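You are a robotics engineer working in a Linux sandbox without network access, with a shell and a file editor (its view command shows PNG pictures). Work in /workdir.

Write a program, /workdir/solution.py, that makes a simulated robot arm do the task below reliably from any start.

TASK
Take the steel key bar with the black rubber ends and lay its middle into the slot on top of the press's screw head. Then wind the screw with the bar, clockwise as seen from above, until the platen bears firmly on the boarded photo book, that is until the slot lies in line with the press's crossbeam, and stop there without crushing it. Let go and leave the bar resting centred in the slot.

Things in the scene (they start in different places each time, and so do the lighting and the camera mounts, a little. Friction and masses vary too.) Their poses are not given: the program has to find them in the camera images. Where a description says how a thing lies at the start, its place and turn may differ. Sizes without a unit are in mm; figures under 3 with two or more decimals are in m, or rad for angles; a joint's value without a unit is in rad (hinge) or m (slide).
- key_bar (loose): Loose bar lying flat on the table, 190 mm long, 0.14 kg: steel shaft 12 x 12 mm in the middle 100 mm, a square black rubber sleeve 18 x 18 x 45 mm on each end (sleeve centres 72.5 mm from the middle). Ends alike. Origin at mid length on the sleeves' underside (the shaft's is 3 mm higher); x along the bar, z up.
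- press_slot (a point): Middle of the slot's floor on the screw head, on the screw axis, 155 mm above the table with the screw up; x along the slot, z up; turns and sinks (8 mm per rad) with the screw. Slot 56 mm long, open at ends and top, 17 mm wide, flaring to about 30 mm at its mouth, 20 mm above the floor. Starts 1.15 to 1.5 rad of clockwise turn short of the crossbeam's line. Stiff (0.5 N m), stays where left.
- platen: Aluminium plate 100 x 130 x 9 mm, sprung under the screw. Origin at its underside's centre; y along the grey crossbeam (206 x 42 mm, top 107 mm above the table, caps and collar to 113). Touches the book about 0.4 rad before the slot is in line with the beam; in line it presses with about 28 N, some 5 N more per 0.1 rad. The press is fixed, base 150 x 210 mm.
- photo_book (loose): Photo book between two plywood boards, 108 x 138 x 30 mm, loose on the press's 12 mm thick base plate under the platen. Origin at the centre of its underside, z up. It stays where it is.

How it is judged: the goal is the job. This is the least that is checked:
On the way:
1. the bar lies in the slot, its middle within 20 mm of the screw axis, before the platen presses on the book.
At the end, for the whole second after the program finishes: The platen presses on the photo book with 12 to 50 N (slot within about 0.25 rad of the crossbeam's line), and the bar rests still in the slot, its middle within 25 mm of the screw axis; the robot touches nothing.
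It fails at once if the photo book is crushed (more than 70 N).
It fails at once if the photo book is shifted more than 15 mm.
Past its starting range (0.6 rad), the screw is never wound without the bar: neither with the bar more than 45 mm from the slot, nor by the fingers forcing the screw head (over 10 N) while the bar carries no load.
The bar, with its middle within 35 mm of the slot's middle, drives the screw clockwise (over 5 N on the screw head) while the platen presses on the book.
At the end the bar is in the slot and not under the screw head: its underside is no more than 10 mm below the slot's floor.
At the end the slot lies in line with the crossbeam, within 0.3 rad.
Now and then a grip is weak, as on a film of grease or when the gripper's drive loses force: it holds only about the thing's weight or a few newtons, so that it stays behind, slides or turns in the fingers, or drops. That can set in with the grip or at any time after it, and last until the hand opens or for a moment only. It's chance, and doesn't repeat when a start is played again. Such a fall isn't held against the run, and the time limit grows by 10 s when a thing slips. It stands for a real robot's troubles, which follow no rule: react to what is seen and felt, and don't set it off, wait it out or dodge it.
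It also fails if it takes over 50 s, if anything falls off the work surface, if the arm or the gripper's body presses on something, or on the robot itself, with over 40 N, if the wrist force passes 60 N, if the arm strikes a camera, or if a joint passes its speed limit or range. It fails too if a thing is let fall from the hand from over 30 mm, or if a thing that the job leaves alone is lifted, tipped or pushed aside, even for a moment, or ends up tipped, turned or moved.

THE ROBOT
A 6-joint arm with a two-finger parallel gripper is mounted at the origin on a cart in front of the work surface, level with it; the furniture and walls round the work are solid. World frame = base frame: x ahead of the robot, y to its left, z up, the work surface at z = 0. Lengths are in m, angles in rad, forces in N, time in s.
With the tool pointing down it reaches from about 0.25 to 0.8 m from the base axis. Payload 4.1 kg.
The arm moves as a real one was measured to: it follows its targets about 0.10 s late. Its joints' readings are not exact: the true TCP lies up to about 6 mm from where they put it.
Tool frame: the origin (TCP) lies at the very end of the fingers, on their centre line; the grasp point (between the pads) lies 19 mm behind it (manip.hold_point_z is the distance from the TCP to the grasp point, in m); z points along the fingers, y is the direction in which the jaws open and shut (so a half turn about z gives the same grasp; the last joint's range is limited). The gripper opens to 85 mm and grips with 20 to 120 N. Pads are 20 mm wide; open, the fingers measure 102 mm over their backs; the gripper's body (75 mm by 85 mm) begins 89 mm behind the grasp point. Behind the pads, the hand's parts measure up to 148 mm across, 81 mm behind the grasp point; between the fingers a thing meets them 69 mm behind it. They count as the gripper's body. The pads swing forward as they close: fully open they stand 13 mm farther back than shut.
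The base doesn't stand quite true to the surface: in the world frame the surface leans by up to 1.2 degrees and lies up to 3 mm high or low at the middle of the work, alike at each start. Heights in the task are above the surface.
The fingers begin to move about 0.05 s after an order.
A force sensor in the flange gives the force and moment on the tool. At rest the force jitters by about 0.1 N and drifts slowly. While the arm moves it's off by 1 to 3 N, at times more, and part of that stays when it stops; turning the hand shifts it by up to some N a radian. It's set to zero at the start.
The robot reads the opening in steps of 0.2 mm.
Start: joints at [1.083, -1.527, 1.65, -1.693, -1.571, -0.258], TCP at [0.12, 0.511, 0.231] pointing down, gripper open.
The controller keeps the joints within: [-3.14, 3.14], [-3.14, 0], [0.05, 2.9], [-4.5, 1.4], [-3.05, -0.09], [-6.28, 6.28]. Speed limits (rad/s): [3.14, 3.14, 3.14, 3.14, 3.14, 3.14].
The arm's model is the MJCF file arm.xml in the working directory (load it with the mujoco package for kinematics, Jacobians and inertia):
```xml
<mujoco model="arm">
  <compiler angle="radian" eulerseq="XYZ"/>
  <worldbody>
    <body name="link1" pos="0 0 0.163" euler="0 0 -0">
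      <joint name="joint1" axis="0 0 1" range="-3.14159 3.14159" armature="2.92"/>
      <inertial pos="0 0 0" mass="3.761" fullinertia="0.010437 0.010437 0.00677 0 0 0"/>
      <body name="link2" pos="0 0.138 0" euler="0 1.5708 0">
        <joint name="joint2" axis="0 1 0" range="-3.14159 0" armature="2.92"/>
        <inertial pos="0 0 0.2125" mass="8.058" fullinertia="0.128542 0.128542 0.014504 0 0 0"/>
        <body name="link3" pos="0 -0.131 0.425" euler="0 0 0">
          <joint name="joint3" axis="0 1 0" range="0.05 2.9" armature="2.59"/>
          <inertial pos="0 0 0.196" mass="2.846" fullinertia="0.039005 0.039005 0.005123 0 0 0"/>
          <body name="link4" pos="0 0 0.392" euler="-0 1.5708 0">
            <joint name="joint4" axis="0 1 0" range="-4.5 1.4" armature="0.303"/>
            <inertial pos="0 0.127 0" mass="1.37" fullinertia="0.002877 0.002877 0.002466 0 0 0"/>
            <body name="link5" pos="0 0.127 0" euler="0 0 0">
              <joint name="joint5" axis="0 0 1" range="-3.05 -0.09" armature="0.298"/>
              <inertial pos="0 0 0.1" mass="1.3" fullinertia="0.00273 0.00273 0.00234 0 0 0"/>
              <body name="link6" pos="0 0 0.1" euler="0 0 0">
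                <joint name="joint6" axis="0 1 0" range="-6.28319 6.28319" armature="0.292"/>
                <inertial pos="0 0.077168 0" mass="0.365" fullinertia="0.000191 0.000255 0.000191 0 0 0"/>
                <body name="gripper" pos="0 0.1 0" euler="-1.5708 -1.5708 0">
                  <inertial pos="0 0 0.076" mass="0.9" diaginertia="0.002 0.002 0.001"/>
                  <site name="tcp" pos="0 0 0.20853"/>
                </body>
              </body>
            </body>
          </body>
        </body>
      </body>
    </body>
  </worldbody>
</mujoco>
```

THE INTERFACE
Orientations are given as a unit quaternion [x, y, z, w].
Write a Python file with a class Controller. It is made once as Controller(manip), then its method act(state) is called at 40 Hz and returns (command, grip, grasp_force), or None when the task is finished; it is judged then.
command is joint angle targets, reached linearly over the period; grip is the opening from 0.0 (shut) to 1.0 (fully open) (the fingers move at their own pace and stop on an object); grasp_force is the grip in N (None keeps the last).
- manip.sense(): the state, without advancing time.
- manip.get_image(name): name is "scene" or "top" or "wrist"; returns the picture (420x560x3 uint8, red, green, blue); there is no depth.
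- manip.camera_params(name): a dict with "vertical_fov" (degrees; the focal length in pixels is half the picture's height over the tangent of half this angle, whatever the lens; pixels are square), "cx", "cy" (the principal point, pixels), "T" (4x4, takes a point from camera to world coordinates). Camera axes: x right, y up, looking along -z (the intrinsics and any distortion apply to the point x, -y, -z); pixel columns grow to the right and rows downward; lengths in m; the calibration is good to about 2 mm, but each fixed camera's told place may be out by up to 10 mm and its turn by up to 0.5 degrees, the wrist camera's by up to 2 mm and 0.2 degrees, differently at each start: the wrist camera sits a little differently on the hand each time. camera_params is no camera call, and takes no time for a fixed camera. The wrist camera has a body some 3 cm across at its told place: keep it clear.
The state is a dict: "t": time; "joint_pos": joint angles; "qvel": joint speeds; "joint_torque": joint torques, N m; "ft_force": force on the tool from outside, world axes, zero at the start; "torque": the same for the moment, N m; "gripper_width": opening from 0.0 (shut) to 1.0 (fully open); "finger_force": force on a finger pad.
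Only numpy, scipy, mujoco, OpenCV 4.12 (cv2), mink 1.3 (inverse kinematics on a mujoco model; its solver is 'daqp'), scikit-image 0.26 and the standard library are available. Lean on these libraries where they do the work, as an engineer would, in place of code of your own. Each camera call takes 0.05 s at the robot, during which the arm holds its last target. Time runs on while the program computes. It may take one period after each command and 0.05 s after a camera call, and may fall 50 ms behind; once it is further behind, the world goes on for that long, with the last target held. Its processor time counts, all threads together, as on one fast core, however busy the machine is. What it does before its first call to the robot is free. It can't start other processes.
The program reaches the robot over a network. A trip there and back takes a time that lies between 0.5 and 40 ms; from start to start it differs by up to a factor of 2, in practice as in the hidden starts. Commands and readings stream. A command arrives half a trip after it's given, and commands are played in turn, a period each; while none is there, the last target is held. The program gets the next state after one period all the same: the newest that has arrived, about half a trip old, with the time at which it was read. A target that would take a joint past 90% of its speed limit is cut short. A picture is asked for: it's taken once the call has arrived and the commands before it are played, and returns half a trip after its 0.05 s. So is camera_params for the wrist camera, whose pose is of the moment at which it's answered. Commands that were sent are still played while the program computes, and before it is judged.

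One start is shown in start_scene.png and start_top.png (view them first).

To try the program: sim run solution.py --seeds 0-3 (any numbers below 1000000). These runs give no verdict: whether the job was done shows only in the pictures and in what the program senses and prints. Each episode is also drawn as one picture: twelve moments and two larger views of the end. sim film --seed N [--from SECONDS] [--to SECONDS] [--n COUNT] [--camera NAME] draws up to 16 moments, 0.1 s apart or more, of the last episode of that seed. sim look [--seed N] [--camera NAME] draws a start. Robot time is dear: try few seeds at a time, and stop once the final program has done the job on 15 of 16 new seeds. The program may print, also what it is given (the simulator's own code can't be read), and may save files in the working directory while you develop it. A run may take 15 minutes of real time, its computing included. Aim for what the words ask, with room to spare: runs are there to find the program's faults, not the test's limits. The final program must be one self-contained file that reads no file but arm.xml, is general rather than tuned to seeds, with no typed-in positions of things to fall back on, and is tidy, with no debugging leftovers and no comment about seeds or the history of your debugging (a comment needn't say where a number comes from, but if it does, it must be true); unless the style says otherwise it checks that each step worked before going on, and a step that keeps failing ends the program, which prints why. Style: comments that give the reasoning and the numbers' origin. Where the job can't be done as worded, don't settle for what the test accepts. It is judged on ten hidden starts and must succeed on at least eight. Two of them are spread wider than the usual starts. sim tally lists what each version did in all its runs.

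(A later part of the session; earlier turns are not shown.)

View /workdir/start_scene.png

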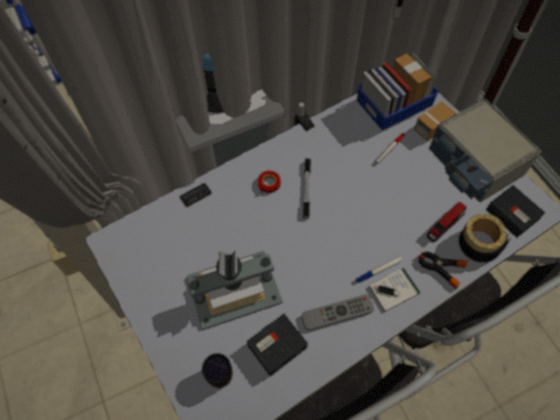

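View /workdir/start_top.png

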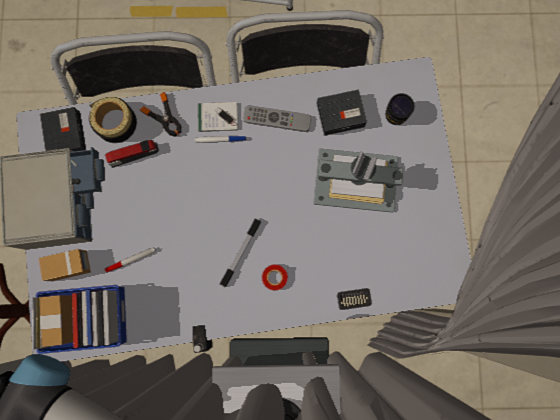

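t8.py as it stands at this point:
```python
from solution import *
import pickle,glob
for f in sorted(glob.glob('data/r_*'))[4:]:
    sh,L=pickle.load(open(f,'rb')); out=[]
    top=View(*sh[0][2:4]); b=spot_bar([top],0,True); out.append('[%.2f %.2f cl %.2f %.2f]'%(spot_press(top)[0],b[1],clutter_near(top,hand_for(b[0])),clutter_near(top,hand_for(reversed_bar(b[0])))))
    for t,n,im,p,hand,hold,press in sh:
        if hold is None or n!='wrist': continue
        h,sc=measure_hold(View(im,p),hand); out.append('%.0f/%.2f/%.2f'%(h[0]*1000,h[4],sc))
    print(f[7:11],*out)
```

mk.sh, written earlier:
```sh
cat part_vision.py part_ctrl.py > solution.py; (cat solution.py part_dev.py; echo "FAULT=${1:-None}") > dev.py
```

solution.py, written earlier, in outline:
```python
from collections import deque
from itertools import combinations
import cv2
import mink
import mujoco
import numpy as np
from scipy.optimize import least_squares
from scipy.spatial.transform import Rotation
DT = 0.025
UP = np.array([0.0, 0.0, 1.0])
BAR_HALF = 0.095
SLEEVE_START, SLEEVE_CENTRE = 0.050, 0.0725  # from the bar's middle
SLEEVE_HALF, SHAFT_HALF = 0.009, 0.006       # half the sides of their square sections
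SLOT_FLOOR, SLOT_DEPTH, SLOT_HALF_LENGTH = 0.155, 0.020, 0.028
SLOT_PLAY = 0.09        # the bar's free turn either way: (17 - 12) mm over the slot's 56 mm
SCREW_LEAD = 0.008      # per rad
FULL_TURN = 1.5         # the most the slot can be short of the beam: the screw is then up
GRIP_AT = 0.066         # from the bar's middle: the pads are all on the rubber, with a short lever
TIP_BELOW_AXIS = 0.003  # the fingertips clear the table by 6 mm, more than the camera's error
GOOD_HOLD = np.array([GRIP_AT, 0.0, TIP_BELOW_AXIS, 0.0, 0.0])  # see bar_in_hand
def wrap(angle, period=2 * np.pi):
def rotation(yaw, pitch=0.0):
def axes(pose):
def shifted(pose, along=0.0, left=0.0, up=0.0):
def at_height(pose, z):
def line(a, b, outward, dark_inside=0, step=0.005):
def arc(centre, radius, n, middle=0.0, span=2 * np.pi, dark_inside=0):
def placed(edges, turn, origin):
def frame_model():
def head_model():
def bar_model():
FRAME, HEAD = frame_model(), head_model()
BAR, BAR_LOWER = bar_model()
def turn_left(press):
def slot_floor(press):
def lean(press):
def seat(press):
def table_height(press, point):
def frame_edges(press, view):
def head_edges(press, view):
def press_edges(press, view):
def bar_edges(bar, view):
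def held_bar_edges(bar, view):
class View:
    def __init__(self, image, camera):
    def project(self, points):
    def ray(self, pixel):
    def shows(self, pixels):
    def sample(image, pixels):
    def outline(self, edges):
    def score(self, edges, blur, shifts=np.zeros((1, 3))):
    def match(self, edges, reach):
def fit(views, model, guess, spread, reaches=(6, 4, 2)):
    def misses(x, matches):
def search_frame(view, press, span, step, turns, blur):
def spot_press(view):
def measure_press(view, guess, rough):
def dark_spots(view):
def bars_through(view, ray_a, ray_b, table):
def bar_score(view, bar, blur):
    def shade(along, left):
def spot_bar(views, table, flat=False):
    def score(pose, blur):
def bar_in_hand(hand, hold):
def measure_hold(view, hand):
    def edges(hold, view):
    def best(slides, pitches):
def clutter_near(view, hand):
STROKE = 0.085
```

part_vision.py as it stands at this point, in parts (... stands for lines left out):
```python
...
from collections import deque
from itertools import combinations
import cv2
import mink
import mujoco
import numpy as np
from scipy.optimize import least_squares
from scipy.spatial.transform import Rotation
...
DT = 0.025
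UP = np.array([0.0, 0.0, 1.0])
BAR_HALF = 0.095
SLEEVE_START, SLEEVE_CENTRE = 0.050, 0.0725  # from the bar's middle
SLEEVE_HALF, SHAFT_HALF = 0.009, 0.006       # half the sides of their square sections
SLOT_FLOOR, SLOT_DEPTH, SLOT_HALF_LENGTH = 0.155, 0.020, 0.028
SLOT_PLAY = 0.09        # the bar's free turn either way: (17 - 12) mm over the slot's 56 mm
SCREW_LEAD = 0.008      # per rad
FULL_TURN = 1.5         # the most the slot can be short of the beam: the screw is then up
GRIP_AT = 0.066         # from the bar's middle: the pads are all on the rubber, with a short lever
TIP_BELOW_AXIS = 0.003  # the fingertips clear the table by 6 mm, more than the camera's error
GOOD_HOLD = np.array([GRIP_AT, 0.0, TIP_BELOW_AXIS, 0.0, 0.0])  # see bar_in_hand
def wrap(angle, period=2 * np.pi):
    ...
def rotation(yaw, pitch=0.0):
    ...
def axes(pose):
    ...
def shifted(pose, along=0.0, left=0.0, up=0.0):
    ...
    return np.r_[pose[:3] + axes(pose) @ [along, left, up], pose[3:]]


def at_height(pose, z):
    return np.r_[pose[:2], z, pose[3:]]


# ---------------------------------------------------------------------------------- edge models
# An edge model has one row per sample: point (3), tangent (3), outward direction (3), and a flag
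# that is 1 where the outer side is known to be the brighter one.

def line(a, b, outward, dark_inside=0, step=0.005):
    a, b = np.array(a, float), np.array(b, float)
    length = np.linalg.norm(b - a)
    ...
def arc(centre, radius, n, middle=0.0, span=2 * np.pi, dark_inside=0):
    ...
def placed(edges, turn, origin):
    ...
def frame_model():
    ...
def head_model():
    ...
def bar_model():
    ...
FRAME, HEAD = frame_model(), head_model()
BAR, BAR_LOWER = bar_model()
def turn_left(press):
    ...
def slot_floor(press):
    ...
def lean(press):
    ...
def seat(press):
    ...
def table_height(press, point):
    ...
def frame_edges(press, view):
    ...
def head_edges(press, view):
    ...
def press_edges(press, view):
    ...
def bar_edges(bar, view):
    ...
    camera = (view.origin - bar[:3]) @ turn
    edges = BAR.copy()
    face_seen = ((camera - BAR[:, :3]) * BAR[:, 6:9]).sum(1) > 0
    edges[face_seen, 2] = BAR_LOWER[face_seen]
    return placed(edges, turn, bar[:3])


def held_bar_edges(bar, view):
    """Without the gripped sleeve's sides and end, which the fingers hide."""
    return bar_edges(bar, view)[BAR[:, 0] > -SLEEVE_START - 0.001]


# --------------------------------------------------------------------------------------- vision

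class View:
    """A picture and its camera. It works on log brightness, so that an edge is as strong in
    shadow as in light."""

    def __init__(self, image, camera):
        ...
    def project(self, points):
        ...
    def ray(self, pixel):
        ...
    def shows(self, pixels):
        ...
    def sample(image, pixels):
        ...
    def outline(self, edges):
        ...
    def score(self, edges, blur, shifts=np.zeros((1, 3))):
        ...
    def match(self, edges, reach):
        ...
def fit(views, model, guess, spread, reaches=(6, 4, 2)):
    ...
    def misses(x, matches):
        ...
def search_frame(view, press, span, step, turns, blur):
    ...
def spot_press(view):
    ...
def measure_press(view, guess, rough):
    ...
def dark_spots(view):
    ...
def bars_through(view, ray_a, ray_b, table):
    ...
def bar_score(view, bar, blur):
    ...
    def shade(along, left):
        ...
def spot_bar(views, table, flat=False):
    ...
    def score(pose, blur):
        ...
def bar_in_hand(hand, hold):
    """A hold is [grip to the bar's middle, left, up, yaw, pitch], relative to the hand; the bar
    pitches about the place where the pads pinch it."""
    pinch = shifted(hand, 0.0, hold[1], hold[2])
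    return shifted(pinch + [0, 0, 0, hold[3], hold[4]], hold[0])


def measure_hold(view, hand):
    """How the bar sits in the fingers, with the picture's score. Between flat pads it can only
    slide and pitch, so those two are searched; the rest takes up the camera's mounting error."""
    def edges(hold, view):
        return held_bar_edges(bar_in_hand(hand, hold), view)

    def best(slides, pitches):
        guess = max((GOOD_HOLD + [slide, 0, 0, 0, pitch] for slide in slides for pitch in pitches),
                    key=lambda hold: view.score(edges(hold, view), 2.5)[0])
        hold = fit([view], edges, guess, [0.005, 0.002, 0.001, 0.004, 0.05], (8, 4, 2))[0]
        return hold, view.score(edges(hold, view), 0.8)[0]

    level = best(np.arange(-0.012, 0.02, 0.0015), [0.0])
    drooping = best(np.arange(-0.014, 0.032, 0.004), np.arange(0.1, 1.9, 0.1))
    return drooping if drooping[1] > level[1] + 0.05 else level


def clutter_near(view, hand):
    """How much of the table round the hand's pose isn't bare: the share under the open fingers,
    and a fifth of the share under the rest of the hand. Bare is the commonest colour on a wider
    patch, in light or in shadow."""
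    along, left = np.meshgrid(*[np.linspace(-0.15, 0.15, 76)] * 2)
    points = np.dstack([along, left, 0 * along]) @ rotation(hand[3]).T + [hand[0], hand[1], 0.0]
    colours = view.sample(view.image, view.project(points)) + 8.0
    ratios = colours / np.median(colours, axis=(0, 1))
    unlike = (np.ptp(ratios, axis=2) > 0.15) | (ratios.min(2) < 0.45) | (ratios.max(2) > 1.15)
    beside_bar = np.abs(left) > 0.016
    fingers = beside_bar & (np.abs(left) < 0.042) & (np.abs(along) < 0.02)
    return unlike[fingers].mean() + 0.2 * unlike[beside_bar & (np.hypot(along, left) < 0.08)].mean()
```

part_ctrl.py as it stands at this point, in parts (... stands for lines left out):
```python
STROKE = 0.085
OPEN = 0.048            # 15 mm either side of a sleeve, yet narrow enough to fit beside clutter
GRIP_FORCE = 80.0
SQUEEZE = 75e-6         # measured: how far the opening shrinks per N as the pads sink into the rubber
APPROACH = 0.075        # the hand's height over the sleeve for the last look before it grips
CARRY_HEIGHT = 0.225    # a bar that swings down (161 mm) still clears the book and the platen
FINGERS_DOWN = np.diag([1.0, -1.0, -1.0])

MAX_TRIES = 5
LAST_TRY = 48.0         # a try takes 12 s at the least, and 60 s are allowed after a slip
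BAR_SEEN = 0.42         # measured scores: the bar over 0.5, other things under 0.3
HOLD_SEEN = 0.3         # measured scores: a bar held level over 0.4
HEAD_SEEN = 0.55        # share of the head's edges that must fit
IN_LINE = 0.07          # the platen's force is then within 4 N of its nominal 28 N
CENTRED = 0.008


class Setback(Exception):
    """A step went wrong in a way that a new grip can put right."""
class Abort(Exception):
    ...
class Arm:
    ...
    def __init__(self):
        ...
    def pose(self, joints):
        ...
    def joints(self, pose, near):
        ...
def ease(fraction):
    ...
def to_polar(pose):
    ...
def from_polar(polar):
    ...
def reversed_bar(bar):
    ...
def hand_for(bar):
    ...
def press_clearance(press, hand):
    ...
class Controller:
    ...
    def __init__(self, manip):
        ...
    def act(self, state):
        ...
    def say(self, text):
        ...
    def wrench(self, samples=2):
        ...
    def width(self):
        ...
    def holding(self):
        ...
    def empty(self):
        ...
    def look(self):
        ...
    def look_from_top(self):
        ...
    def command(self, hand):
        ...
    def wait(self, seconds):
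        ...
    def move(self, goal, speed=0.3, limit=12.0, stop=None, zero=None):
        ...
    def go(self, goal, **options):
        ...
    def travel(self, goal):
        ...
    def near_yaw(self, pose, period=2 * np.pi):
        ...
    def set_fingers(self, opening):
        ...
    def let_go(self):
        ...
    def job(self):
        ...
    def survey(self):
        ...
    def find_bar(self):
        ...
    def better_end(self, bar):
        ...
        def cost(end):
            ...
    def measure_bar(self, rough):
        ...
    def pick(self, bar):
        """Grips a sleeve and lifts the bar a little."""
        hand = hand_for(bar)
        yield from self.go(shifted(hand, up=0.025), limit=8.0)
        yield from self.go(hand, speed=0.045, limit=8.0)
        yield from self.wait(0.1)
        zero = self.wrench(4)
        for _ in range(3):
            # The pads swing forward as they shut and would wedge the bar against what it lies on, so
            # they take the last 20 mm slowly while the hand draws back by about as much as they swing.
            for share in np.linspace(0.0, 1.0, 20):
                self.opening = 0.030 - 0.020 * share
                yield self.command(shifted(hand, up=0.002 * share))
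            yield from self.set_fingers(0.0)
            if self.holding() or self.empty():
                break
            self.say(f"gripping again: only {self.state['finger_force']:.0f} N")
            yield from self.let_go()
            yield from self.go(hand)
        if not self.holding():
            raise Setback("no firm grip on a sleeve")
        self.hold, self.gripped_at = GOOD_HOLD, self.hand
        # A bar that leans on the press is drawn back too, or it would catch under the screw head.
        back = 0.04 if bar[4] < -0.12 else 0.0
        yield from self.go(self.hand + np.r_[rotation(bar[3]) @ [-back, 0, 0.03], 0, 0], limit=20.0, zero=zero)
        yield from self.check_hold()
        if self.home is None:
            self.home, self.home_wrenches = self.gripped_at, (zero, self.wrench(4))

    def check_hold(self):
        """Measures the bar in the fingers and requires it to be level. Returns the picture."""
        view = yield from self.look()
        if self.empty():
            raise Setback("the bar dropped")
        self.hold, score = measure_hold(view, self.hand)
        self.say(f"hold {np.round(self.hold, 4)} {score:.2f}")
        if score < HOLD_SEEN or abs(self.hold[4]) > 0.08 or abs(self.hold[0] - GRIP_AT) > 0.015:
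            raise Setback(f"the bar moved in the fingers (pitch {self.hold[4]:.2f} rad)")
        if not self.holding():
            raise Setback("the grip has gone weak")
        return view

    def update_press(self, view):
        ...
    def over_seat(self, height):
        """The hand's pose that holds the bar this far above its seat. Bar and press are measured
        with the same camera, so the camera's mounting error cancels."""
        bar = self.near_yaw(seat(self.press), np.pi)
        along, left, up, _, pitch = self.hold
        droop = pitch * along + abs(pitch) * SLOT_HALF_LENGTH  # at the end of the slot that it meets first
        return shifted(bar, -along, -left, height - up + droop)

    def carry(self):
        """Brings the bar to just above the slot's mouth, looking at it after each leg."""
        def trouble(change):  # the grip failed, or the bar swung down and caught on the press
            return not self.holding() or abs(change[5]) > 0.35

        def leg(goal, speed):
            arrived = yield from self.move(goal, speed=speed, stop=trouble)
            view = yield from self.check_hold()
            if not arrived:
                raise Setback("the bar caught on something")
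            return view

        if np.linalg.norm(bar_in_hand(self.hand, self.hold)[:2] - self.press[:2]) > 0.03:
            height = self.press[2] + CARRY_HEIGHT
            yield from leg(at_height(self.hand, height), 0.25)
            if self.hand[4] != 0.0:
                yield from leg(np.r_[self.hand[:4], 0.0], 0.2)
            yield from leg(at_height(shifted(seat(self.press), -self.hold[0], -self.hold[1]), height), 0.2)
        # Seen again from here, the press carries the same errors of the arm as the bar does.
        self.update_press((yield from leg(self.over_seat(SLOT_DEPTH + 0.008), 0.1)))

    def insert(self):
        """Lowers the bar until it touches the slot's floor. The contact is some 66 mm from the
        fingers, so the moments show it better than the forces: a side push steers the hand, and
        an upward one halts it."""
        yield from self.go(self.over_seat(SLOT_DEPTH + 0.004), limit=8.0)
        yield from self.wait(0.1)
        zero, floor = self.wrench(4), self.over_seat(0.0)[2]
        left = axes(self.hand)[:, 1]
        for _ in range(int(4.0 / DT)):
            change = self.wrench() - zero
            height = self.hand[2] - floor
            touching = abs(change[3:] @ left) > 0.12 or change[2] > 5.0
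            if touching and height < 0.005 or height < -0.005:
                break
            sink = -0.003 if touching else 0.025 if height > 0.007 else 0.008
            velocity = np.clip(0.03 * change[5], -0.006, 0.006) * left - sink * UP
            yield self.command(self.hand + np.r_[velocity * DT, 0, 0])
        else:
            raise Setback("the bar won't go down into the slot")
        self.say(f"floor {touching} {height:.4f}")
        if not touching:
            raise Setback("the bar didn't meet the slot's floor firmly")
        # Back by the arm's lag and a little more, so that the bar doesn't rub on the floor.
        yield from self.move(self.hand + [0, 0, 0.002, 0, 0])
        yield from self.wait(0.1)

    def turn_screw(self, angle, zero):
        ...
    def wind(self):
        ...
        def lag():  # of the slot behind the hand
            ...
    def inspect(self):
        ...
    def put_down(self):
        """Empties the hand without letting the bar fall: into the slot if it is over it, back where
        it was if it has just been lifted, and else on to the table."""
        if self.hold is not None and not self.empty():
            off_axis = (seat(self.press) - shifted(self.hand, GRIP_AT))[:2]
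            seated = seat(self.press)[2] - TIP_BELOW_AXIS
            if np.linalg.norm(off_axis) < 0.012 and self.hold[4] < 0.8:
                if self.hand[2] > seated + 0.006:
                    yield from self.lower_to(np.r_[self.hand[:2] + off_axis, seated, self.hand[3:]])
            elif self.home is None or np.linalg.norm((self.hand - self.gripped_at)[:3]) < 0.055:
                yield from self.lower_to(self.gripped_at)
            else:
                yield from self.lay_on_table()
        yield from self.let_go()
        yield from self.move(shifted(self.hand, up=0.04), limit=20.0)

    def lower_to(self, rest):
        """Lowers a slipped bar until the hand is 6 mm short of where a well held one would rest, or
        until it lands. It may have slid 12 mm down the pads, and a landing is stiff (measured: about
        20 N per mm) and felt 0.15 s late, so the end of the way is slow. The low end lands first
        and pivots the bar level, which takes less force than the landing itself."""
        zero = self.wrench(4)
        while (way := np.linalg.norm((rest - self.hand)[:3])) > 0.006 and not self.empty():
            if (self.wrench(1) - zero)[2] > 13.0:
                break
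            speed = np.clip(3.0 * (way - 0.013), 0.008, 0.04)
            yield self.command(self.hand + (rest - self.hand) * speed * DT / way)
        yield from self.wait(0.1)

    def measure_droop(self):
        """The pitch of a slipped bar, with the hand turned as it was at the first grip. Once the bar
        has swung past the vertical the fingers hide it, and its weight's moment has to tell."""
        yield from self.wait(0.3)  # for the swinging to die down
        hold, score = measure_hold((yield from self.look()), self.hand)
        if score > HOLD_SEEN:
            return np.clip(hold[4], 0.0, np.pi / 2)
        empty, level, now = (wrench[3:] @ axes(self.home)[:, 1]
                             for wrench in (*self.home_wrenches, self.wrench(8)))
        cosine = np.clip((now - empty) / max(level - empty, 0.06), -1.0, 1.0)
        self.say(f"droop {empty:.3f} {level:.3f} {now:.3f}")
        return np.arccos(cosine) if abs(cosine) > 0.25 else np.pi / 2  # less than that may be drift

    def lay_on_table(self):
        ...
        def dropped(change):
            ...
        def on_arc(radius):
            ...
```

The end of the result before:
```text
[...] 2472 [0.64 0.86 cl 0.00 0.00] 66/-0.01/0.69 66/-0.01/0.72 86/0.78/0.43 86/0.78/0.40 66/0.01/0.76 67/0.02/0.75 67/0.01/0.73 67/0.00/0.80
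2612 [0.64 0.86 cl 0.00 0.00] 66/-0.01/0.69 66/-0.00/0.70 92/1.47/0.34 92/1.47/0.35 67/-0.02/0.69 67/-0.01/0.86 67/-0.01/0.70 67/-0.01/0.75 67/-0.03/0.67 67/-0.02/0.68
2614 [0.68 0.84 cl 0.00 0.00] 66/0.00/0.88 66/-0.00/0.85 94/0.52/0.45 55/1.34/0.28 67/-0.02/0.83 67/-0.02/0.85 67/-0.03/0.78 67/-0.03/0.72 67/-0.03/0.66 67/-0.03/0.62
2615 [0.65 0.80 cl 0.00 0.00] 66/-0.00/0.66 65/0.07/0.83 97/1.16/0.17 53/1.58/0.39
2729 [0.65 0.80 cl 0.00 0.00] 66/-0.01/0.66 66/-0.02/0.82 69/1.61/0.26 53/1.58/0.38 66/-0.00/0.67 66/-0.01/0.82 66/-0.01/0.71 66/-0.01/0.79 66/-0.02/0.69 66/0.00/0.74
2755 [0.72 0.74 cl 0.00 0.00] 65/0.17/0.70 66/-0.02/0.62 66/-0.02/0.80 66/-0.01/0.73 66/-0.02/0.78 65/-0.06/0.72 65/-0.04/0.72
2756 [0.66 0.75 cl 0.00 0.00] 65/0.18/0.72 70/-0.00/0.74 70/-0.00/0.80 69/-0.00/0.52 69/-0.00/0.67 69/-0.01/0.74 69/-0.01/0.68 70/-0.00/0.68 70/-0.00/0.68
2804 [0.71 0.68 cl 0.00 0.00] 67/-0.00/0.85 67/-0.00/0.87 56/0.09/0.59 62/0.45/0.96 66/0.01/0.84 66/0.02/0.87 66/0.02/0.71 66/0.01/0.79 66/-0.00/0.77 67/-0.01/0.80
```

```bash
cd /workdir; python - <<'E'
s=open('part_vision.py').read()
def between(a,b,new):
    global s
    i=s.index(a); j=s.index(b,i) if b else len(s); s=s[:i]+new+s[j:]
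between("def measure_hold","def clutter_near",'''def sleeve_steps(view, bar):
    """The weaker and the stronger of the two falls in brightness from the shaft to a sleeve."""
    stations = [(end * (SLEEVE_START + gap), left, SHAFT_HALF)
                for end in (-1, 1) for gap in (-0.0007, 0.0007) for left in (-0.002, 0.0, 0.002)]
    pixels = view.project(np.array(stations) @ axes(bar).T + bar[:3])
    shades = view.sample(view.grey, pixels[None]).reshape(2, 2, 3).mean(2)
    return np.sort(shades[:, 0] - shades[:, 1])


def measure_hold(view, hand):
    """How the bar sits in the fingers, or None if it isn't to be seen. Between flat pads it can
    only slide and pitch, so those two are searched; the rest takes up the camera's mounting error."""
    def edges(hold, view):
        return held_bar_edges(bar_in_hand(hand, hold), view)

    def holds(slides, pitches):
        return [GOOD_HOLD + [slide, 0, 0, 0, pitch] for slide in slides for pitch in pitches]

    def steps(hold):
        return sleeve_steps(view, bar_in_hand(hand, hold))

    # While it is nearly level, the shaft's two ends show sharply and fix both slide and pitch.
    hold = max(holds(np.arange(-0.012, 0.014, 0.0007), np.arange(-0.06, 0.3, 0.015)),
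               key=lambda hold: steps(hold).sum())
    if steps(hold)[0] > 0.35:  # steel against rubber, more than any shading along the shaft
        return fit([view], edges, hold, [0.0003, 0.002, 0.0005, 0.004, 0.005], (4, 2))[0]
    hold = max(holds(np.arange(-0.014, 0.032, 0.004), np.arange(0.2, 1.7, 0.1)),
               key=lambda hold: view.score(edges(hold, view), 2.5)[0])
    hold = fit([view], edges, hold, [0.005, 0.002, 0.001, 0.004, 0.05])[0]
    return hold if view.score(edges(hold, view), 0.8)[0] > 0.5 else None


''')
open('part_vision.py','w').write(s)
s=open('part_ctrl.py').read()
def rep(a,b):
    global s
    assert s.count(a)==1,(s.count(a),a); s=s.replace(a,b)
between("        self.hold, score = measure_hold(view","        if not self.holding():\n            raise Setback(\"the grip has gone",'''        hold = measure_hold(view, self.hand)
        self.hold = GOOD_HOLD + [0, 0, 0, 0, np.pi / 2] if hold is None else hold  # hidden when it hangs
        self.say(f"hold {np.round(self.hold, 4)}")
        if abs(self.hold[4]) > 0.08 or abs(self.hold[0] - GRIP_AT) > 0.012:
            raise Setback(f"the bar moved in the fingers (pitch {self.hold[4]:.2f} rad)")
''')
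rep('''        hold, score = measure_hold((yield from self.look()), self.hand)
        if score > HOLD_SEEN:''','''        hold = measure_hold((yield from self.look()), self.hand)
        if hold is not None:''')
between("HOLD_SEEN =","HEAD_SEEN =","")
open('part_ctrl.py','w').write(s)
E
sh mk.sh; cat > t8.py <<'E'
from solution import *
import pickle,glob,time
T=[]
for f in sorted(glob.glob('data/r_*'))[4:]:
    sh,L=pickle.load(open(f,'rb')); out=[]
    for t,n,im,p,hand,hold,press in sh:
        if hold is None or n!='wrist': continue
        v=View(im,p); t0=time.process_time(); h=measure_hold(v,hand); T.append(time.process_time()-t0); out.append('None' if h is None else '%.1f/%.1f/%.2f/%.1f'%(h[0]*1000,h[1]*1000,h[4],sleeve_steps(v,bar_in_hand(hand,h))[0]))
    print(f[7:11],*out)
print(np.median(T))
E
OMP_NUM_THREADS=1 python t8.py
```

```text
1539 66.0/0.0/-0.06/1.8 66.1/-0.2/-0.06/1.7 66.1/-0.2/-0.06/1.3 66.1/-0.5/-0.06/1.2 66.0/-0.6/-0.06/1.3 66.0/0.1/-0.06/1.3
1618 65.7/1.7/-0.06/0.9 65.8/1.0/-0.06/1.0 65.7/1.0/-0.06/1.0 65.5/1.1/-0.06/1.0 65.8/1.0/-0.06/1.1 65.8/0.9/-0.06/1.2
1619 65.4/-0.1/-0.06/1.6 65.4/0.0/-0.06/1.6 65.3/-0.3/-0.06/1.5 65.3/-0.4/-0.06/1.5 65.2/-0.6/-0.06/1.8 65.2/0.7/-0.06/1.7
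1620 66.7/0.1/-0.06/1.0 66.7/-0.1/-0.06/1.0 66.6/0.1/-0.06/0.8 66.6/-0.2/-0.06/0.9 67.4/0.2/-0.06/1.0 67.5/0.7/-0.06/1.0
1622 66.0/0.2/-0.06/1.3 66.0/0.0/-0.06/1.2 66.0/0.1/-0.06/1.3 66.0/0.1/-0.06/1.2 62.9/2.0/0.20/0.0 63.2/1.5/0.16/0.0
1650 65.4/-0.4/-0.06/1.6 65.4/-0.4/-0.06/1.8 65.4/-0.1/-0.06/1.7 65.3/-0.4/-0.06/1.6 66.0/0.0/-0.06/1.9 66.0/0.0/-0.06/1.9
1653 65.2/-0.4/-0.06/2.0 65.2/-0.4/-0.06/1.9 65.2/-0.2/-0.06/1.9 65.2/-0.5/-0.06/1.7 62.8/0.9/0.12/0.0 65.7/0.3/-0.06/1.8
1656 65.7/0.6/-0.06/1.5 65.8/0.4/-0.06/1.5 65.7/-0.0/-0.06/1.4 65.7/0.1/-0.06/1.3 71.7/1.4/0.14/0.7 71.0/1.3/0.12/0.6
1659 66.1/0.5/-0.06/1.6 66.0/0.9/-0.06/1.7 66.0/0.8/-0.06/1.7 66.0/0.4/-0.06/1.7 62.9/2.4/0.16/0.0 None
1857 67.2/-0.1/0.07/1.0
1882 66.4/-0.9/-0.01/1.0
1921 67.0/0.0/-0.00/1.0 None 64.8/-0.1/-0.03/1.0 65.1/-0.1/-0.00/0.8 64.7/-0.3/-0.03/0.9 64.7/-0.2/-0.03/0.9 65.2/-0.8/-0.03/1.0 65.3/1.0/-0.04/1.0
1944 66.4/-0.9/-0.01/1.0 66.4/-0.7/-0.01/0.9 66.4/0.6/-0.00/0.9 66.4/-0.5/0.00/0.7 65.9/-1.0/0.03/0.9 65.9/-1.0/0.03/1.0 65.9/-0.3/0.01/1.0 65.8/-0.0/0.00/1.0
2044 66.8/-0.0/-0.01/1.0 None 53.3/-1.6/1.51/0.0 66.6/-0.0/0.01/1.0 66.7/-0.1/0.01/0.9 66.7/-0.2/0.01/0.9 66.6/-0.3/0.01/0.9 66.8/-0.2/-0.02/1.0 66.9/0.6/-0.01/1.0
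2070 65.3/1.2/-0.02/1.7 65.3/1.1/-0.02/1.7 56.0/1.7/0.93/-0.0 61.6/0.8/0.98/0.0 64.9/1.3/-0.03/1.6 64.9/1.0/-0.03/1.7 64.7/0.7/-0.03/1.5 64.7/0.7/-0.03/1.5 65.0/0.5/-0.05/1.7
2097 64.7/-0.6/-0.06/1.8 64.7/-0.6/-0.06/1.8 None None 65.4/-0.5/-0.03/1.8 65.4/-0.4/-0.03/1.8 65.4/-0.5/-0.03/1.7 65.4/-0.8/-0.03/1.8 65.1/-0.5/-0.05/1.6 65.1/-0.3/-0.04/1.6
2203 65.1/-0.4/-0.02/0.9 65.1/-0.8/-0.02/0.9 None None 64.7/-0.8/-0.03/1.0 64.7/-0.8/-0.03/1.0 64.6/-0.7/-0.03/1.0 64.6/-0.9/-0.03/1.0 64.9/-0.2/-0.06/0.9 64.8/-0.2/-0.06/0.8
2204 65.4/-0.6/-0.01/0.8 65.4/-0.5/-0.02/0.6 None None 65.2/-0.6/0.06/0.8 65.2/-0.8/0.06/0.7 65.2/-0.5/0.06/0.7 65.0/-0.4/0.05/0.8 65.1/0.4/0.02/1.2 65.2/0.2/0.02/1.2
2205 66.6/0.3/-0.02/1.8 66.6/0.1/-0.02/1.8 78.3/1.9/1.60/-0.2 None 65.9/0.2/-0.00/1.8 65.9/0.1/-0.00/1.9 65.9/0.0/-0.00/1.9 65.8/-0.1/-0.00/1.8 66.1/0.3/-0.04/1.8 66.2/0.9/-0.04/1.8
2262 66.8/1.3/-0.00/0.9 None None 66.8/1.6/0.02/0.9 66.9/1.5/0.02/0.8 66.8/1.2/0.02/1.2 66.8/1.2/0.02/1.2 67.4/0.8/0.00/1.2 67.5/0.7/0.00/1.2
2287 65.5/0.3/-0.01/1.0 65.7/0.4/-0.00/1.0 65.5/0.2/-0.01/1.0 65.5/-0.1/-0.01/1.0 65.2/-0.4/-0.03/1.1 65.2/-0.6/-0.02/1.1
2404 66.7/1.2/-0.01/0.9 None None 65.9/1.2/-0.02/1.1 65.8/1.1/-0.01/0.9 65.7/1.1/-0.01/1.2 65.5/1.1/-0.03/1.2 66.2/0.6/-0.04/1.2 66.5/0.6/-0.03/1.1
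2430 66.0/0.3/-0.02/1.8 66.0/0.4/-0.02/1.8 None None 62.9/0.1/0.18/1.3 63.7/0.2/0.17/1.4 63.1/0.1/0.17/1.4
2431 66.4/-0.1/-0.01/1.3 66.4/-0.2/-0.01/1.3 None None 61.7/-0.4/-0.03/1.3 61.6/-0.3/-0.03/1.4 61.7/-0.4/-0.04/1.3 61.6/-0.5/-0.03/1.3 61.5/-0.6/-0.03/1.3 61.3/0.3/-0.06/1.2 61.4/0.3/-0.06/1.3
2471 66.1/1.0/-0.01/0.5 69.1/1.5/0.10/-0.0 None None 65.9/0.5/0.01/0.5 65.9/0.5/0.03/0.5 65.9/-0.0/-0.01/0.9 65.9/-0.1/-0.01/0.9
2472 65.9/0.1/-0.01/1.2 66.0/0.0/-0.00/1.1 None None 66.6/-0.2/0.03/1.1 66.7/-0.3/0.03/1.1 66.9/-0.3/-0.00/0.9 67.1/-0.3/0.00/1.1
2612 65.9/0.1/-0.01/1.2 66.0/0.0/-0.01/1.1 None None 67.1/-0.2/-0.02/1.0 66.9/-0.2/-0.03/0.8 67.1/-0.0/-0.01/1.1 67.1/-0.3/-0.01/1.1 67.3/-0.5/-0.03/1.0 67.3/-0.1/-0.06/1.1
2614 65.8/-0.3/0.00/1.8 65.8/-0.1/-0.00/1.8 None None 66.9/-0.3/-0.03/1.4 66.8/-0.4/-0.03/1.4 66.7/-0.7/-0.03/1.6 66.7/-0.6/-0.03/1.6 67.2/0.2/-0.04/1.5 67.3/0.2/-0.04/1.7
2615 65.8/-0.3/-0.00/2.0 65.3/-0.5/0.06/1.7 None None
2729 65.5/-0.3/-0.01/1.8 65.5/-0.2/-0.02/1.9 None None 65.9/-0.4/-0.00/1.9 65.9/-0.2/-0.00/2.0 65.9/-0.3/-0.00/1.8 65.9/-0.1/-0.00/2.0 66.0/0.1/-0.03/1.8 66.1/0.6/-0.03/1.8
2755 65.2/-0.4/0.17/1.5 65.4/-0.3/-0.04/1.7 65.4/-0.3/-0.04/1.7 65.4/-0.3/-0.04/1.7 65.4/-0.3/-0.04/1.7 65.3/-0.2/-0.06/1.3 65.2/-0.4/-0.06/1.4
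2756 64.6/1.3/0.18/2.0 69.5/1.5/-0.00/1.7 69.5/1.5/-0.00/1.8 69.5/0.9/-0.00/1.9 69.4/0.7/-0.00/1.9 68.9/1.1/-0.01/1.7 69.0/1.2/-0.01/1.7 69.6/-0.4/-0.01/1.7 69.9/-0.3/0.00/2.1
2804 66.6/1.3/-0.02/1.5 66.5/1.2/-0.02/1.6 56.7/0.4/0.14/0.1 62.4/0.9/0.45/1.4 66.1/1.3/0.01/1.7 66.1/1.3/0.01/1.6 66.0/0.9/0.02/1.4 66.0/0.7/0.01/1.4 66.5/0.6/-0.00/1.7 66.6/0.7/-0.00/1.7
0.04884275750000011
```

```bash
cd /workdir; python - <<'E'
from solution import *
import pickle
ims=[]
for f,k in(('2471',0),('2471',1),('2615',0),('2615',1),('2804',2),('2804',3),('2204',1)):
    x=[x for x in pickle.load(open(f'data/r_{f}.pkl','rb'))[0] if x[5] is not None][k]
    ims.append(x[2][:300,190:290,::-1]); print(f,x[2][4:40:2,232,1],x[2][210:240:2,236,1])
cv2.imwrite('m.png',cv2.resize(np.hstack(ims),None,fx=2.6,fy=2.6))
E
```

View /workdir/m.png

```text
2471 [ 32  32  33  33  31  34  31  24  27 159 159 159 160 160 160 160 160 161] [90 89 90 90 89 89 89 89 87 48 47 47 48 48 46]
2471 [ 32  31  33  32  29  32  29  26  41 156 156 156 156 156 157 157 157 157] [92 90 91 91 91 90 91 91 88 50 52 52 51 50 49]
2615 [ 24  22  26  23  24  24  23  19  12  89 162 162 162 162 162 162 162 162] [105 106 106 106 105 106 105 106 106  96  10  13  14  16  17]
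2615 [ 27  27  27  27  27  25  25  26  26  24  21  24 167 166 166 167 167 166] [111 111 111 111 111 110 110 109 102   9  14  16  17  14  15]
2804 [22 22 26 24 23 19 23 22 26 23 25 21 24 22 22 22 25 24] [135 138 138 138 139 138 135  97  20  24  26  27  23  25  26]
2804 [22 21 18 18 20 20 21 20 21 20 24 21 18 21 22 22 21 20] [123 122 123 124 124  96  96  90  87  11  13  13  15  18  16]
2204 [ 47  50  49  50  49  50  51  49  47  79 142 141 142 141 142 141 141 142] [82 82 82 81 82 81 81 81 81 77 40 39 40 40 40]
```

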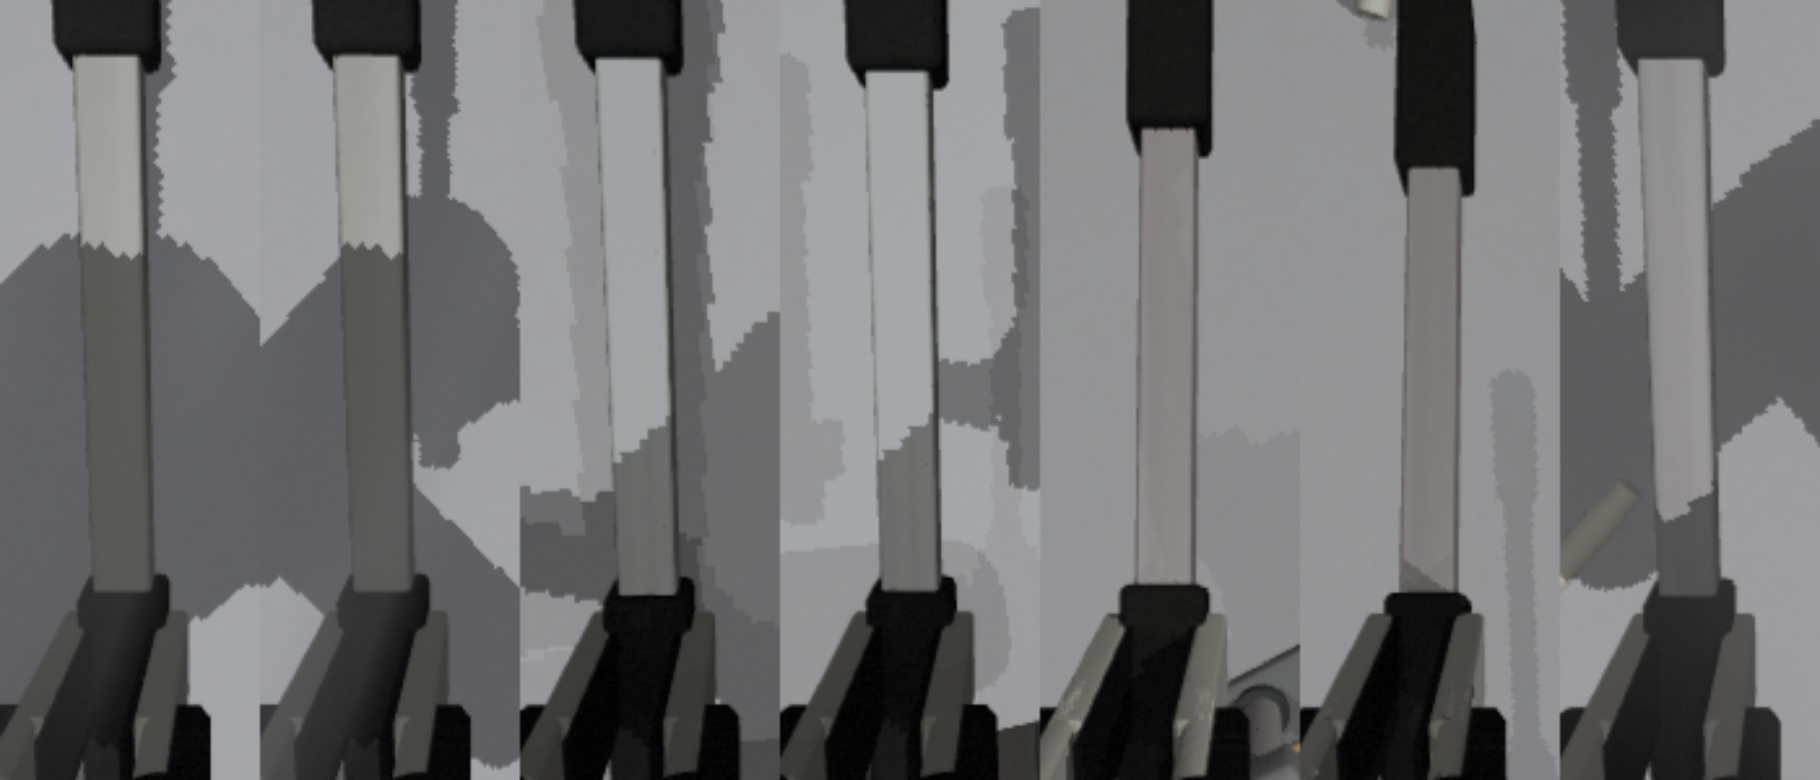

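```bash
cd /workdir; python - <<'E'
s=open('part_vision.py').read()
def between(a,b,new):
    global s
    i=s.index(a); j=s.index(b,i) if b else len(s); s=s[:i]+new+s[j:]
def rep(a,b):
    global s
    assert s.count(a)==1,(s.count(a),a); s=s.replace(a,b)
between("def sleeve_steps","def clutter_near",'''def holds(slides, pitches):
    """Between flat pads the bar can only slide and pitch, so those two are searched. The rest of
    a hold takes up the camera's mounting error."""
    return [GOOD_HOLD + [slide, 0, 0, 0, pitch] for slide in slides for pitch in pitches]


def held_edges(hand):
    """The edge model of a hold, without the gripped sleeve's sides and end, which the fingers hide."""
    return lambda hold, view: bar_edges(bar_in_hand(hand, hold), view)[BAR[:, 0] > -SLEEVE_START - 0.001]


def measure_level_hold(view, hand):
    """The hold, or None unless the bar is where it was gripped and level to 0.1 rad. The falls in
    brightness from the shaft's two ends to the sleeves fix both slide and pitch."""
    stations = np.array([(end * (SLEEVE_START + gap), left, SHAFT_HALF)
                         for end in (-1, 1) for gap in (-0.0008, 0.0008) for left in (-0.002, 0.0, 0.002)])
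    options = np.array(holds(np.arange(-0.008, 0.008, 0.0005), np.arange(-0.12, 0.095, 0.01)))
    bars = [bar_in_hand(hand, hold) for hold in options]
    pixels = view.project(np.array([stations @ axes(bar).T + bar[:3] for bar in bars]))
    shades = view.sample(view.grey, pixels).reshape(-1, 2, 2, 3).mean(3)
    falls = shades[..., 0] - shades[..., 1]
    best = np.argmax(np.sqrt(np.maximum(falls, 0)).prod(1) - np.abs(options[:, 4]))
    if falls[best].min() < 0.25:  # measured: 0.5 or more, even with a sheen on the rubber
        return None
    return fit([view], held_edges(hand), options[best], [0.0005, 0.002, 0.0005, 0.004, 0.008], (3, 2))[0]


def measure_pitch(view, hand):
    """The pitch of a bar that has slipped, or None if the fingers hide it."""
    edges = held_edges(hand)
    options = holds(np.arange(-0.014, 0.032, 0.004), np.arange(0.0, 1.7, 0.1))
    options.sort(key=lambda hold: -view.score(edges(hold, view), 2.5)[0])
    options = [fit([view], edges, hold, [0.005, 0.002, 0.001, 0.004, 0.05])[0] for hold in options[:3]]
    score, pitch = max((view.score(edges(hold, view), 0.8)[0], hold[4]) for hold in options)
    return pitch if score > 0.5 else None  # measured: over 0.6 in view, mostly under 0.3 hidden


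''')
between("def held_bar_edges","# ------------------------------------------------------------------------------","")
open('part_vision.py','w').write(s)
s=open('part_ctrl.py').read()
between("        hold = measure_hold(view, self.hand)","        if not self.holding():\n            raise Setback(\"the grip has gone",'''        hold = measure_level_hold(view, self.hand)
        if hold is None:
            raise Setback("the bar moved in the fingers")
        self.hold = hold
        self.say(f"hold {np.round(self.hold, 4)}")
''')
rep('''        hold = measure_hold((yield from self.look()), self.hand)
        if hold is not None:
            return np.clip(hold[4], 0.0, np.pi / 2)''','''        pitch = measure_pitch((yield from self.look()), self.hand)
        if pitch is not None:
            return np.clip(pitch, 0.0, np.pi / 2)''')
rep('''            if np.linalg.norm(off_axis) < 0.012 and self.hold[4] < 0.8:
''','''            if np.linalg.norm(off_axis) < 0.012 and (
                    self.hand[2] < seated + SLOT_DEPTH + 0.015 or (yield from self.droops_into_slot())):
''')
rep('''    def lower_to(''','''    def droops_into_slot(self):
        """From the carrying height, a bar that has swung down rests in the slot at 0.6 rad."""
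        pitch = measure_pitch((yield from self.look()), self.hand)
        return pitch is not None and pitch < 0.8

    def lower_to(''')
rep('''        along, left, up, _, pitch = self.hold
        droop = pitch * along + abs(pitch) * SLOT_HALF_LENGTH  # at the end of the slot that it meets first
        return shifted(bar, -along, -left, height - up + droop)''','''        return shifted(bar, -self.hold[0], -self.hold[1], height - self.hold[2])''')
rep('''        yield from self.go(self.over_seat(SLOT_DEPTH + 0.004), limit=8.0)
''','''        # A bar that droops a little meets the floor early, at the slot's far end.
        droop = max(self.hold[4], 0.0) * (self.hold[0] + SLOT_HALF_LENGTH)
        yield from self.go(self.over_seat(SLOT_DEPTH + 0.004 + droop), limit=8.0)
''')
rep("touching and height < 0.005 or height < -0.005","(touching and height < 0.005 + droop) or height < -0.006")
rep("0.025 if height > 0.007 else","0.025 if height > 0.007 + droop else")
rep("self.over_seat(SLOT_DEPTH + 0.008), 0.1)","self.over_seat(SLOT_DEPTH + 0.012), 0.1)")
rep("seated + SLOT_DEPTH + 0.015","seated + SLOT_DEPTH + 0.02")
open('part_ctrl.py','w').write(s)
E
sh mk.sh; cat > t8.py <<'E'
from solution import *
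import pickle,glob,time
T=[]
for f in sorted(glob.glob('data/r_*'))[4:]:
    sh,L=pickle.load(open(f,'rb')); out=[]
    for t,n,im,p,hand,hold,press in sh:
        if hold is None or n!='wrist': continue
        v=View(im,p); t0=time.process_time(); h=measure_level_hold(v,hand); T.append(time.process_time()-t0)
        out.append('<%s>'%str(measure_pitch(v,hand))[:4] if h is None else '%.1f/%.1f/%.2f'%(h[0]*1000,h[1]*1000,h[4]))
    print(f[7:11],*out)
print(np.median(T))
E
OMP_NUM_THREADS=1 python t8.py
```

```text
1539 66.1/0.1/-0.06 66.1/-0.2/-0.06 66.1/-0.2/-0.06 66.1/-0.5/-0.06 66.0/-0.3/-0.08 66.0/0.1/-0.08
1618 65.7/1.7/-0.06 65.8/1.0/-0.05 65.7/1.0/-0.06 65.6/1.1/-0.04 65.7/0.9/-0.08 65.6/0.7/-0.09
1619 65.4/-0.1/-0.06 65.4/-0.1/-0.06 65.4/-0.3/-0.06 65.3/-0.4/-0.06 65.1/-0.5/-0.08 65.1/0.6/-0.07
1620 66.7/0.0/-0.05 66.7/-0.1/-0.05 66.6/0.1/-0.05 66.6/-0.2/-0.06 67.3/0.0/-0.08 67.5/0.5/-0.07
1622 66.1/0.2/-0.06 66.1/0.0/-0.06 66.0/0.1/-0.06 66.0/0.1/-0.06 66.1/-0.1/-0.10 66.0/0.7/-0.10
1650 65.4/-0.4/-0.07 65.4/-0.4/-0.06 65.4/-0.1/-0.06 65.3/0.1/-0.06 65.9/-0.1/-0.08 66.0/0.0/-0.07
1653 65.1/-0.3/-0.07 65.2/-0.3/-0.07 65.1/-0.2/-0.07 65.1/-0.3/-0.07 65.4/0.1/-0.11 65.5/0.1/-0.10
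1656 65.7/0.5/-0.06 65.7/0.4/-0.06 65.7/-0.0/-0.06 65.6/0.0/-0.06 65.8/-0.1/-0.10 65.8/-0.4/-0.10
1659 66.1/0.5/-0.06 66.1/0.6/-0.06 66.1/0.8/-0.06 66.0/0.3/-0.06 66.0/-0.4/-0.11 65.9/-0.3/-0.11
1857 67.0/-0.1/0.06
1882 66.5/-0.8/-0.00
1921 67.0/0.0/-0.00 <None> 65.0/-0.1/-0.01 65.0/-0.1/-0.01 64.8/-0.2/-0.02 64.8/-0.2/-0.02 65.2/-0.7/-0.02 65.5/-0.1/-0.03
1944 66.5/-0.8/-0.00 66.5/-0.7/-0.00 66.4/0.5/-0.00 66.4/-0.5/0.00 65.7/-0.2/0.01 65.8/-1.0/0.03 65.8/-0.2/0.00 65.8/-0.0/0.00
2044 67.0/-0.0/0.00 <None> <1.51> 66.5/-0.0/0.01 66.6/-0.0/0.01 66.6/-0.1/0.01 66.5/-0.3/0.01 66.8/-0.2/-0.02 66.9/0.7/-0.01
2070 65.4/1.3/-0.01 65.4/1.1/-0.01 <0.95> <0.97> 65.0/1.3/-0.02 65.0/1.1/-0.02 64.9/0.7/-0.02 64.8/0.8/-0.02 65.0/0.6/-0.03
2097 64.8/-0.6/-0.05 64.8/-0.5/-0.05 <None> <None> 65.6/-0.4/-0.01 65.6/-0.4/-0.01 65.5/-0.5/-0.02 65.5/-0.7/-0.01 65.0/-1.0/-0.05 65.1/0.3/-0.05
2203 65.0/-0.8/-0.02 65.0/-0.7/-0.02 <None> <None> 64.9/-0.5/-0.02 64.9/-0.7/-0.02 64.6/-0.6/-0.02 64.7/-0.9/-0.02 64.8/-0.2/-0.06 64.8/-0.2/-0.06
2204 65.4/-0.6/-0.01 65.4/-0.5/-0.01 <None> <None> 65.1/-0.7/0.05 65.0/-0.8/0.05 64.9/-0.7/0.04 64.9/-0.4/0.04 65.1/0.3/0.02 65.1/0.3/0.02
2205 66.7/0.3/-0.01 66.6/0.1/-0.01 <1.64> <None> 65.8/0.2/-0.01 65.9/0.1/-0.00 65.9/-0.1/-0.00 65.7/-0.1/-0.01 66.2/0.2/-0.03 66.3/0.4/-0.03
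2262 66.9/1.2/0.00 <None> <None> 67.0/1.5/0.03 67.0/1.5/0.03 66.9/1.2/0.03 66.9/1.2/0.03 67.5/0.8/0.01 67.5/0.7/0.01
2287 65.6/0.3/-0.00 65.6/0.4/-0.00 65.6/0.1/-0.00 65.6/-0.1/-0.00 65.2/-0.4/-0.03 65.1/-0.6/-0.03
2404 66.9/1.3/0.00 <None> <None> 66.0/1.1/-0.00 65.8/1.1/-0.02 65.7/1.1/-0.01 65.6/1.1/-0.01 66.2/0.6/-0.04 66.4/0.6/-0.04
2430 66.0/0.3/-0.01 66.1/0.4/-0.01 <None> <None> <0.17> <0.16> <0.17>
2431 66.4/-0.2/-0.00 66.5/-0.2/-0.00 <None> <None> 61.6/-0.5/-0.03 61.6/-0.5/-0.03 61.7/-0.5/-0.04 61.5/-0.4/-0.03 61.5/-0.6/-0.02 61.5/-0.3/-0.03 61.5/0.5/-0.03
2471 66.3/1.0/0.00 66.4/0.9/-0.00 <None> <None> 65.8/0.5/0.00 65.7/0.5/0.01 66.0/-0.1/-0.00 66.0/-0.2/-0.00
2472 65.9/0.0/-0.01 66.0/0.1/-0.00 <None> <None> 66.5/-0.1/0.02 66.6/-0.3/0.03 67.1/-0.3/0.01 67.0/-0.0/0.00
2612 65.9/0.0/-0.01 66.0/0.1/-0.01 <None> <None> 67.1/-0.2/-0.01 67.1/-0.1/-0.01 67.1/-0.0/-0.01 67.1/-0.1/-0.00 67.2/-0.3/-0.04 67.3/-0.1/-0.06
2614 65.7/-0.3/-0.00 65.7/-0.1/-0.00 <None> <None> 66.9/-0.3/-0.03 66.8/-0.4/-0.03 66.7/-0.6/-0.03 66.7/-0.6/-0.03 67.2/0.2/-0.04 67.3/0.2/-0.04
2615 65.6/-0.3/-0.01 65.4/-0.5/0.07 <None> <None>
2729 65.5/-0.3/-0.01 65.5/-0.2/-0.01 <None> <None> 65.9/-0.4/-0.00 65.9/-0.2/-0.00 65.9/-0.2/-0.00 65.9/-0.2/-0.00 66.0/-0.1/-0.02 66.1/0.5/-0.02
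2755 <0.17> 65.6/-0.1/-0.02 65.6/-0.2/-0.02 65.6/-0.2/-0.02 65.5/-0.2/-0.03 65.4/-0.1/-0.05 65.2/-0.5/-0.07
2756 <0.18> 69.6/1.5/0.01 69.6/1.5/0.01 69.6/0.9/0.01 69.5/0.8/0.01 69.0/1.2/0.00 69.0/1.2/-0.00 69.8/-0.5/0.01 69.9/-0.5/0.01
2804 66.5/1.1/-0.02 66.3/1.2/-0.04 <0.33> <0.44> 66.1/1.3/0.01 66.1/1.3/0.01 66.1/0.9/0.02 66.1/0.7/0.02 66.5/0.6/0.01 66.6/0.7/-0.00
0.026764915
```

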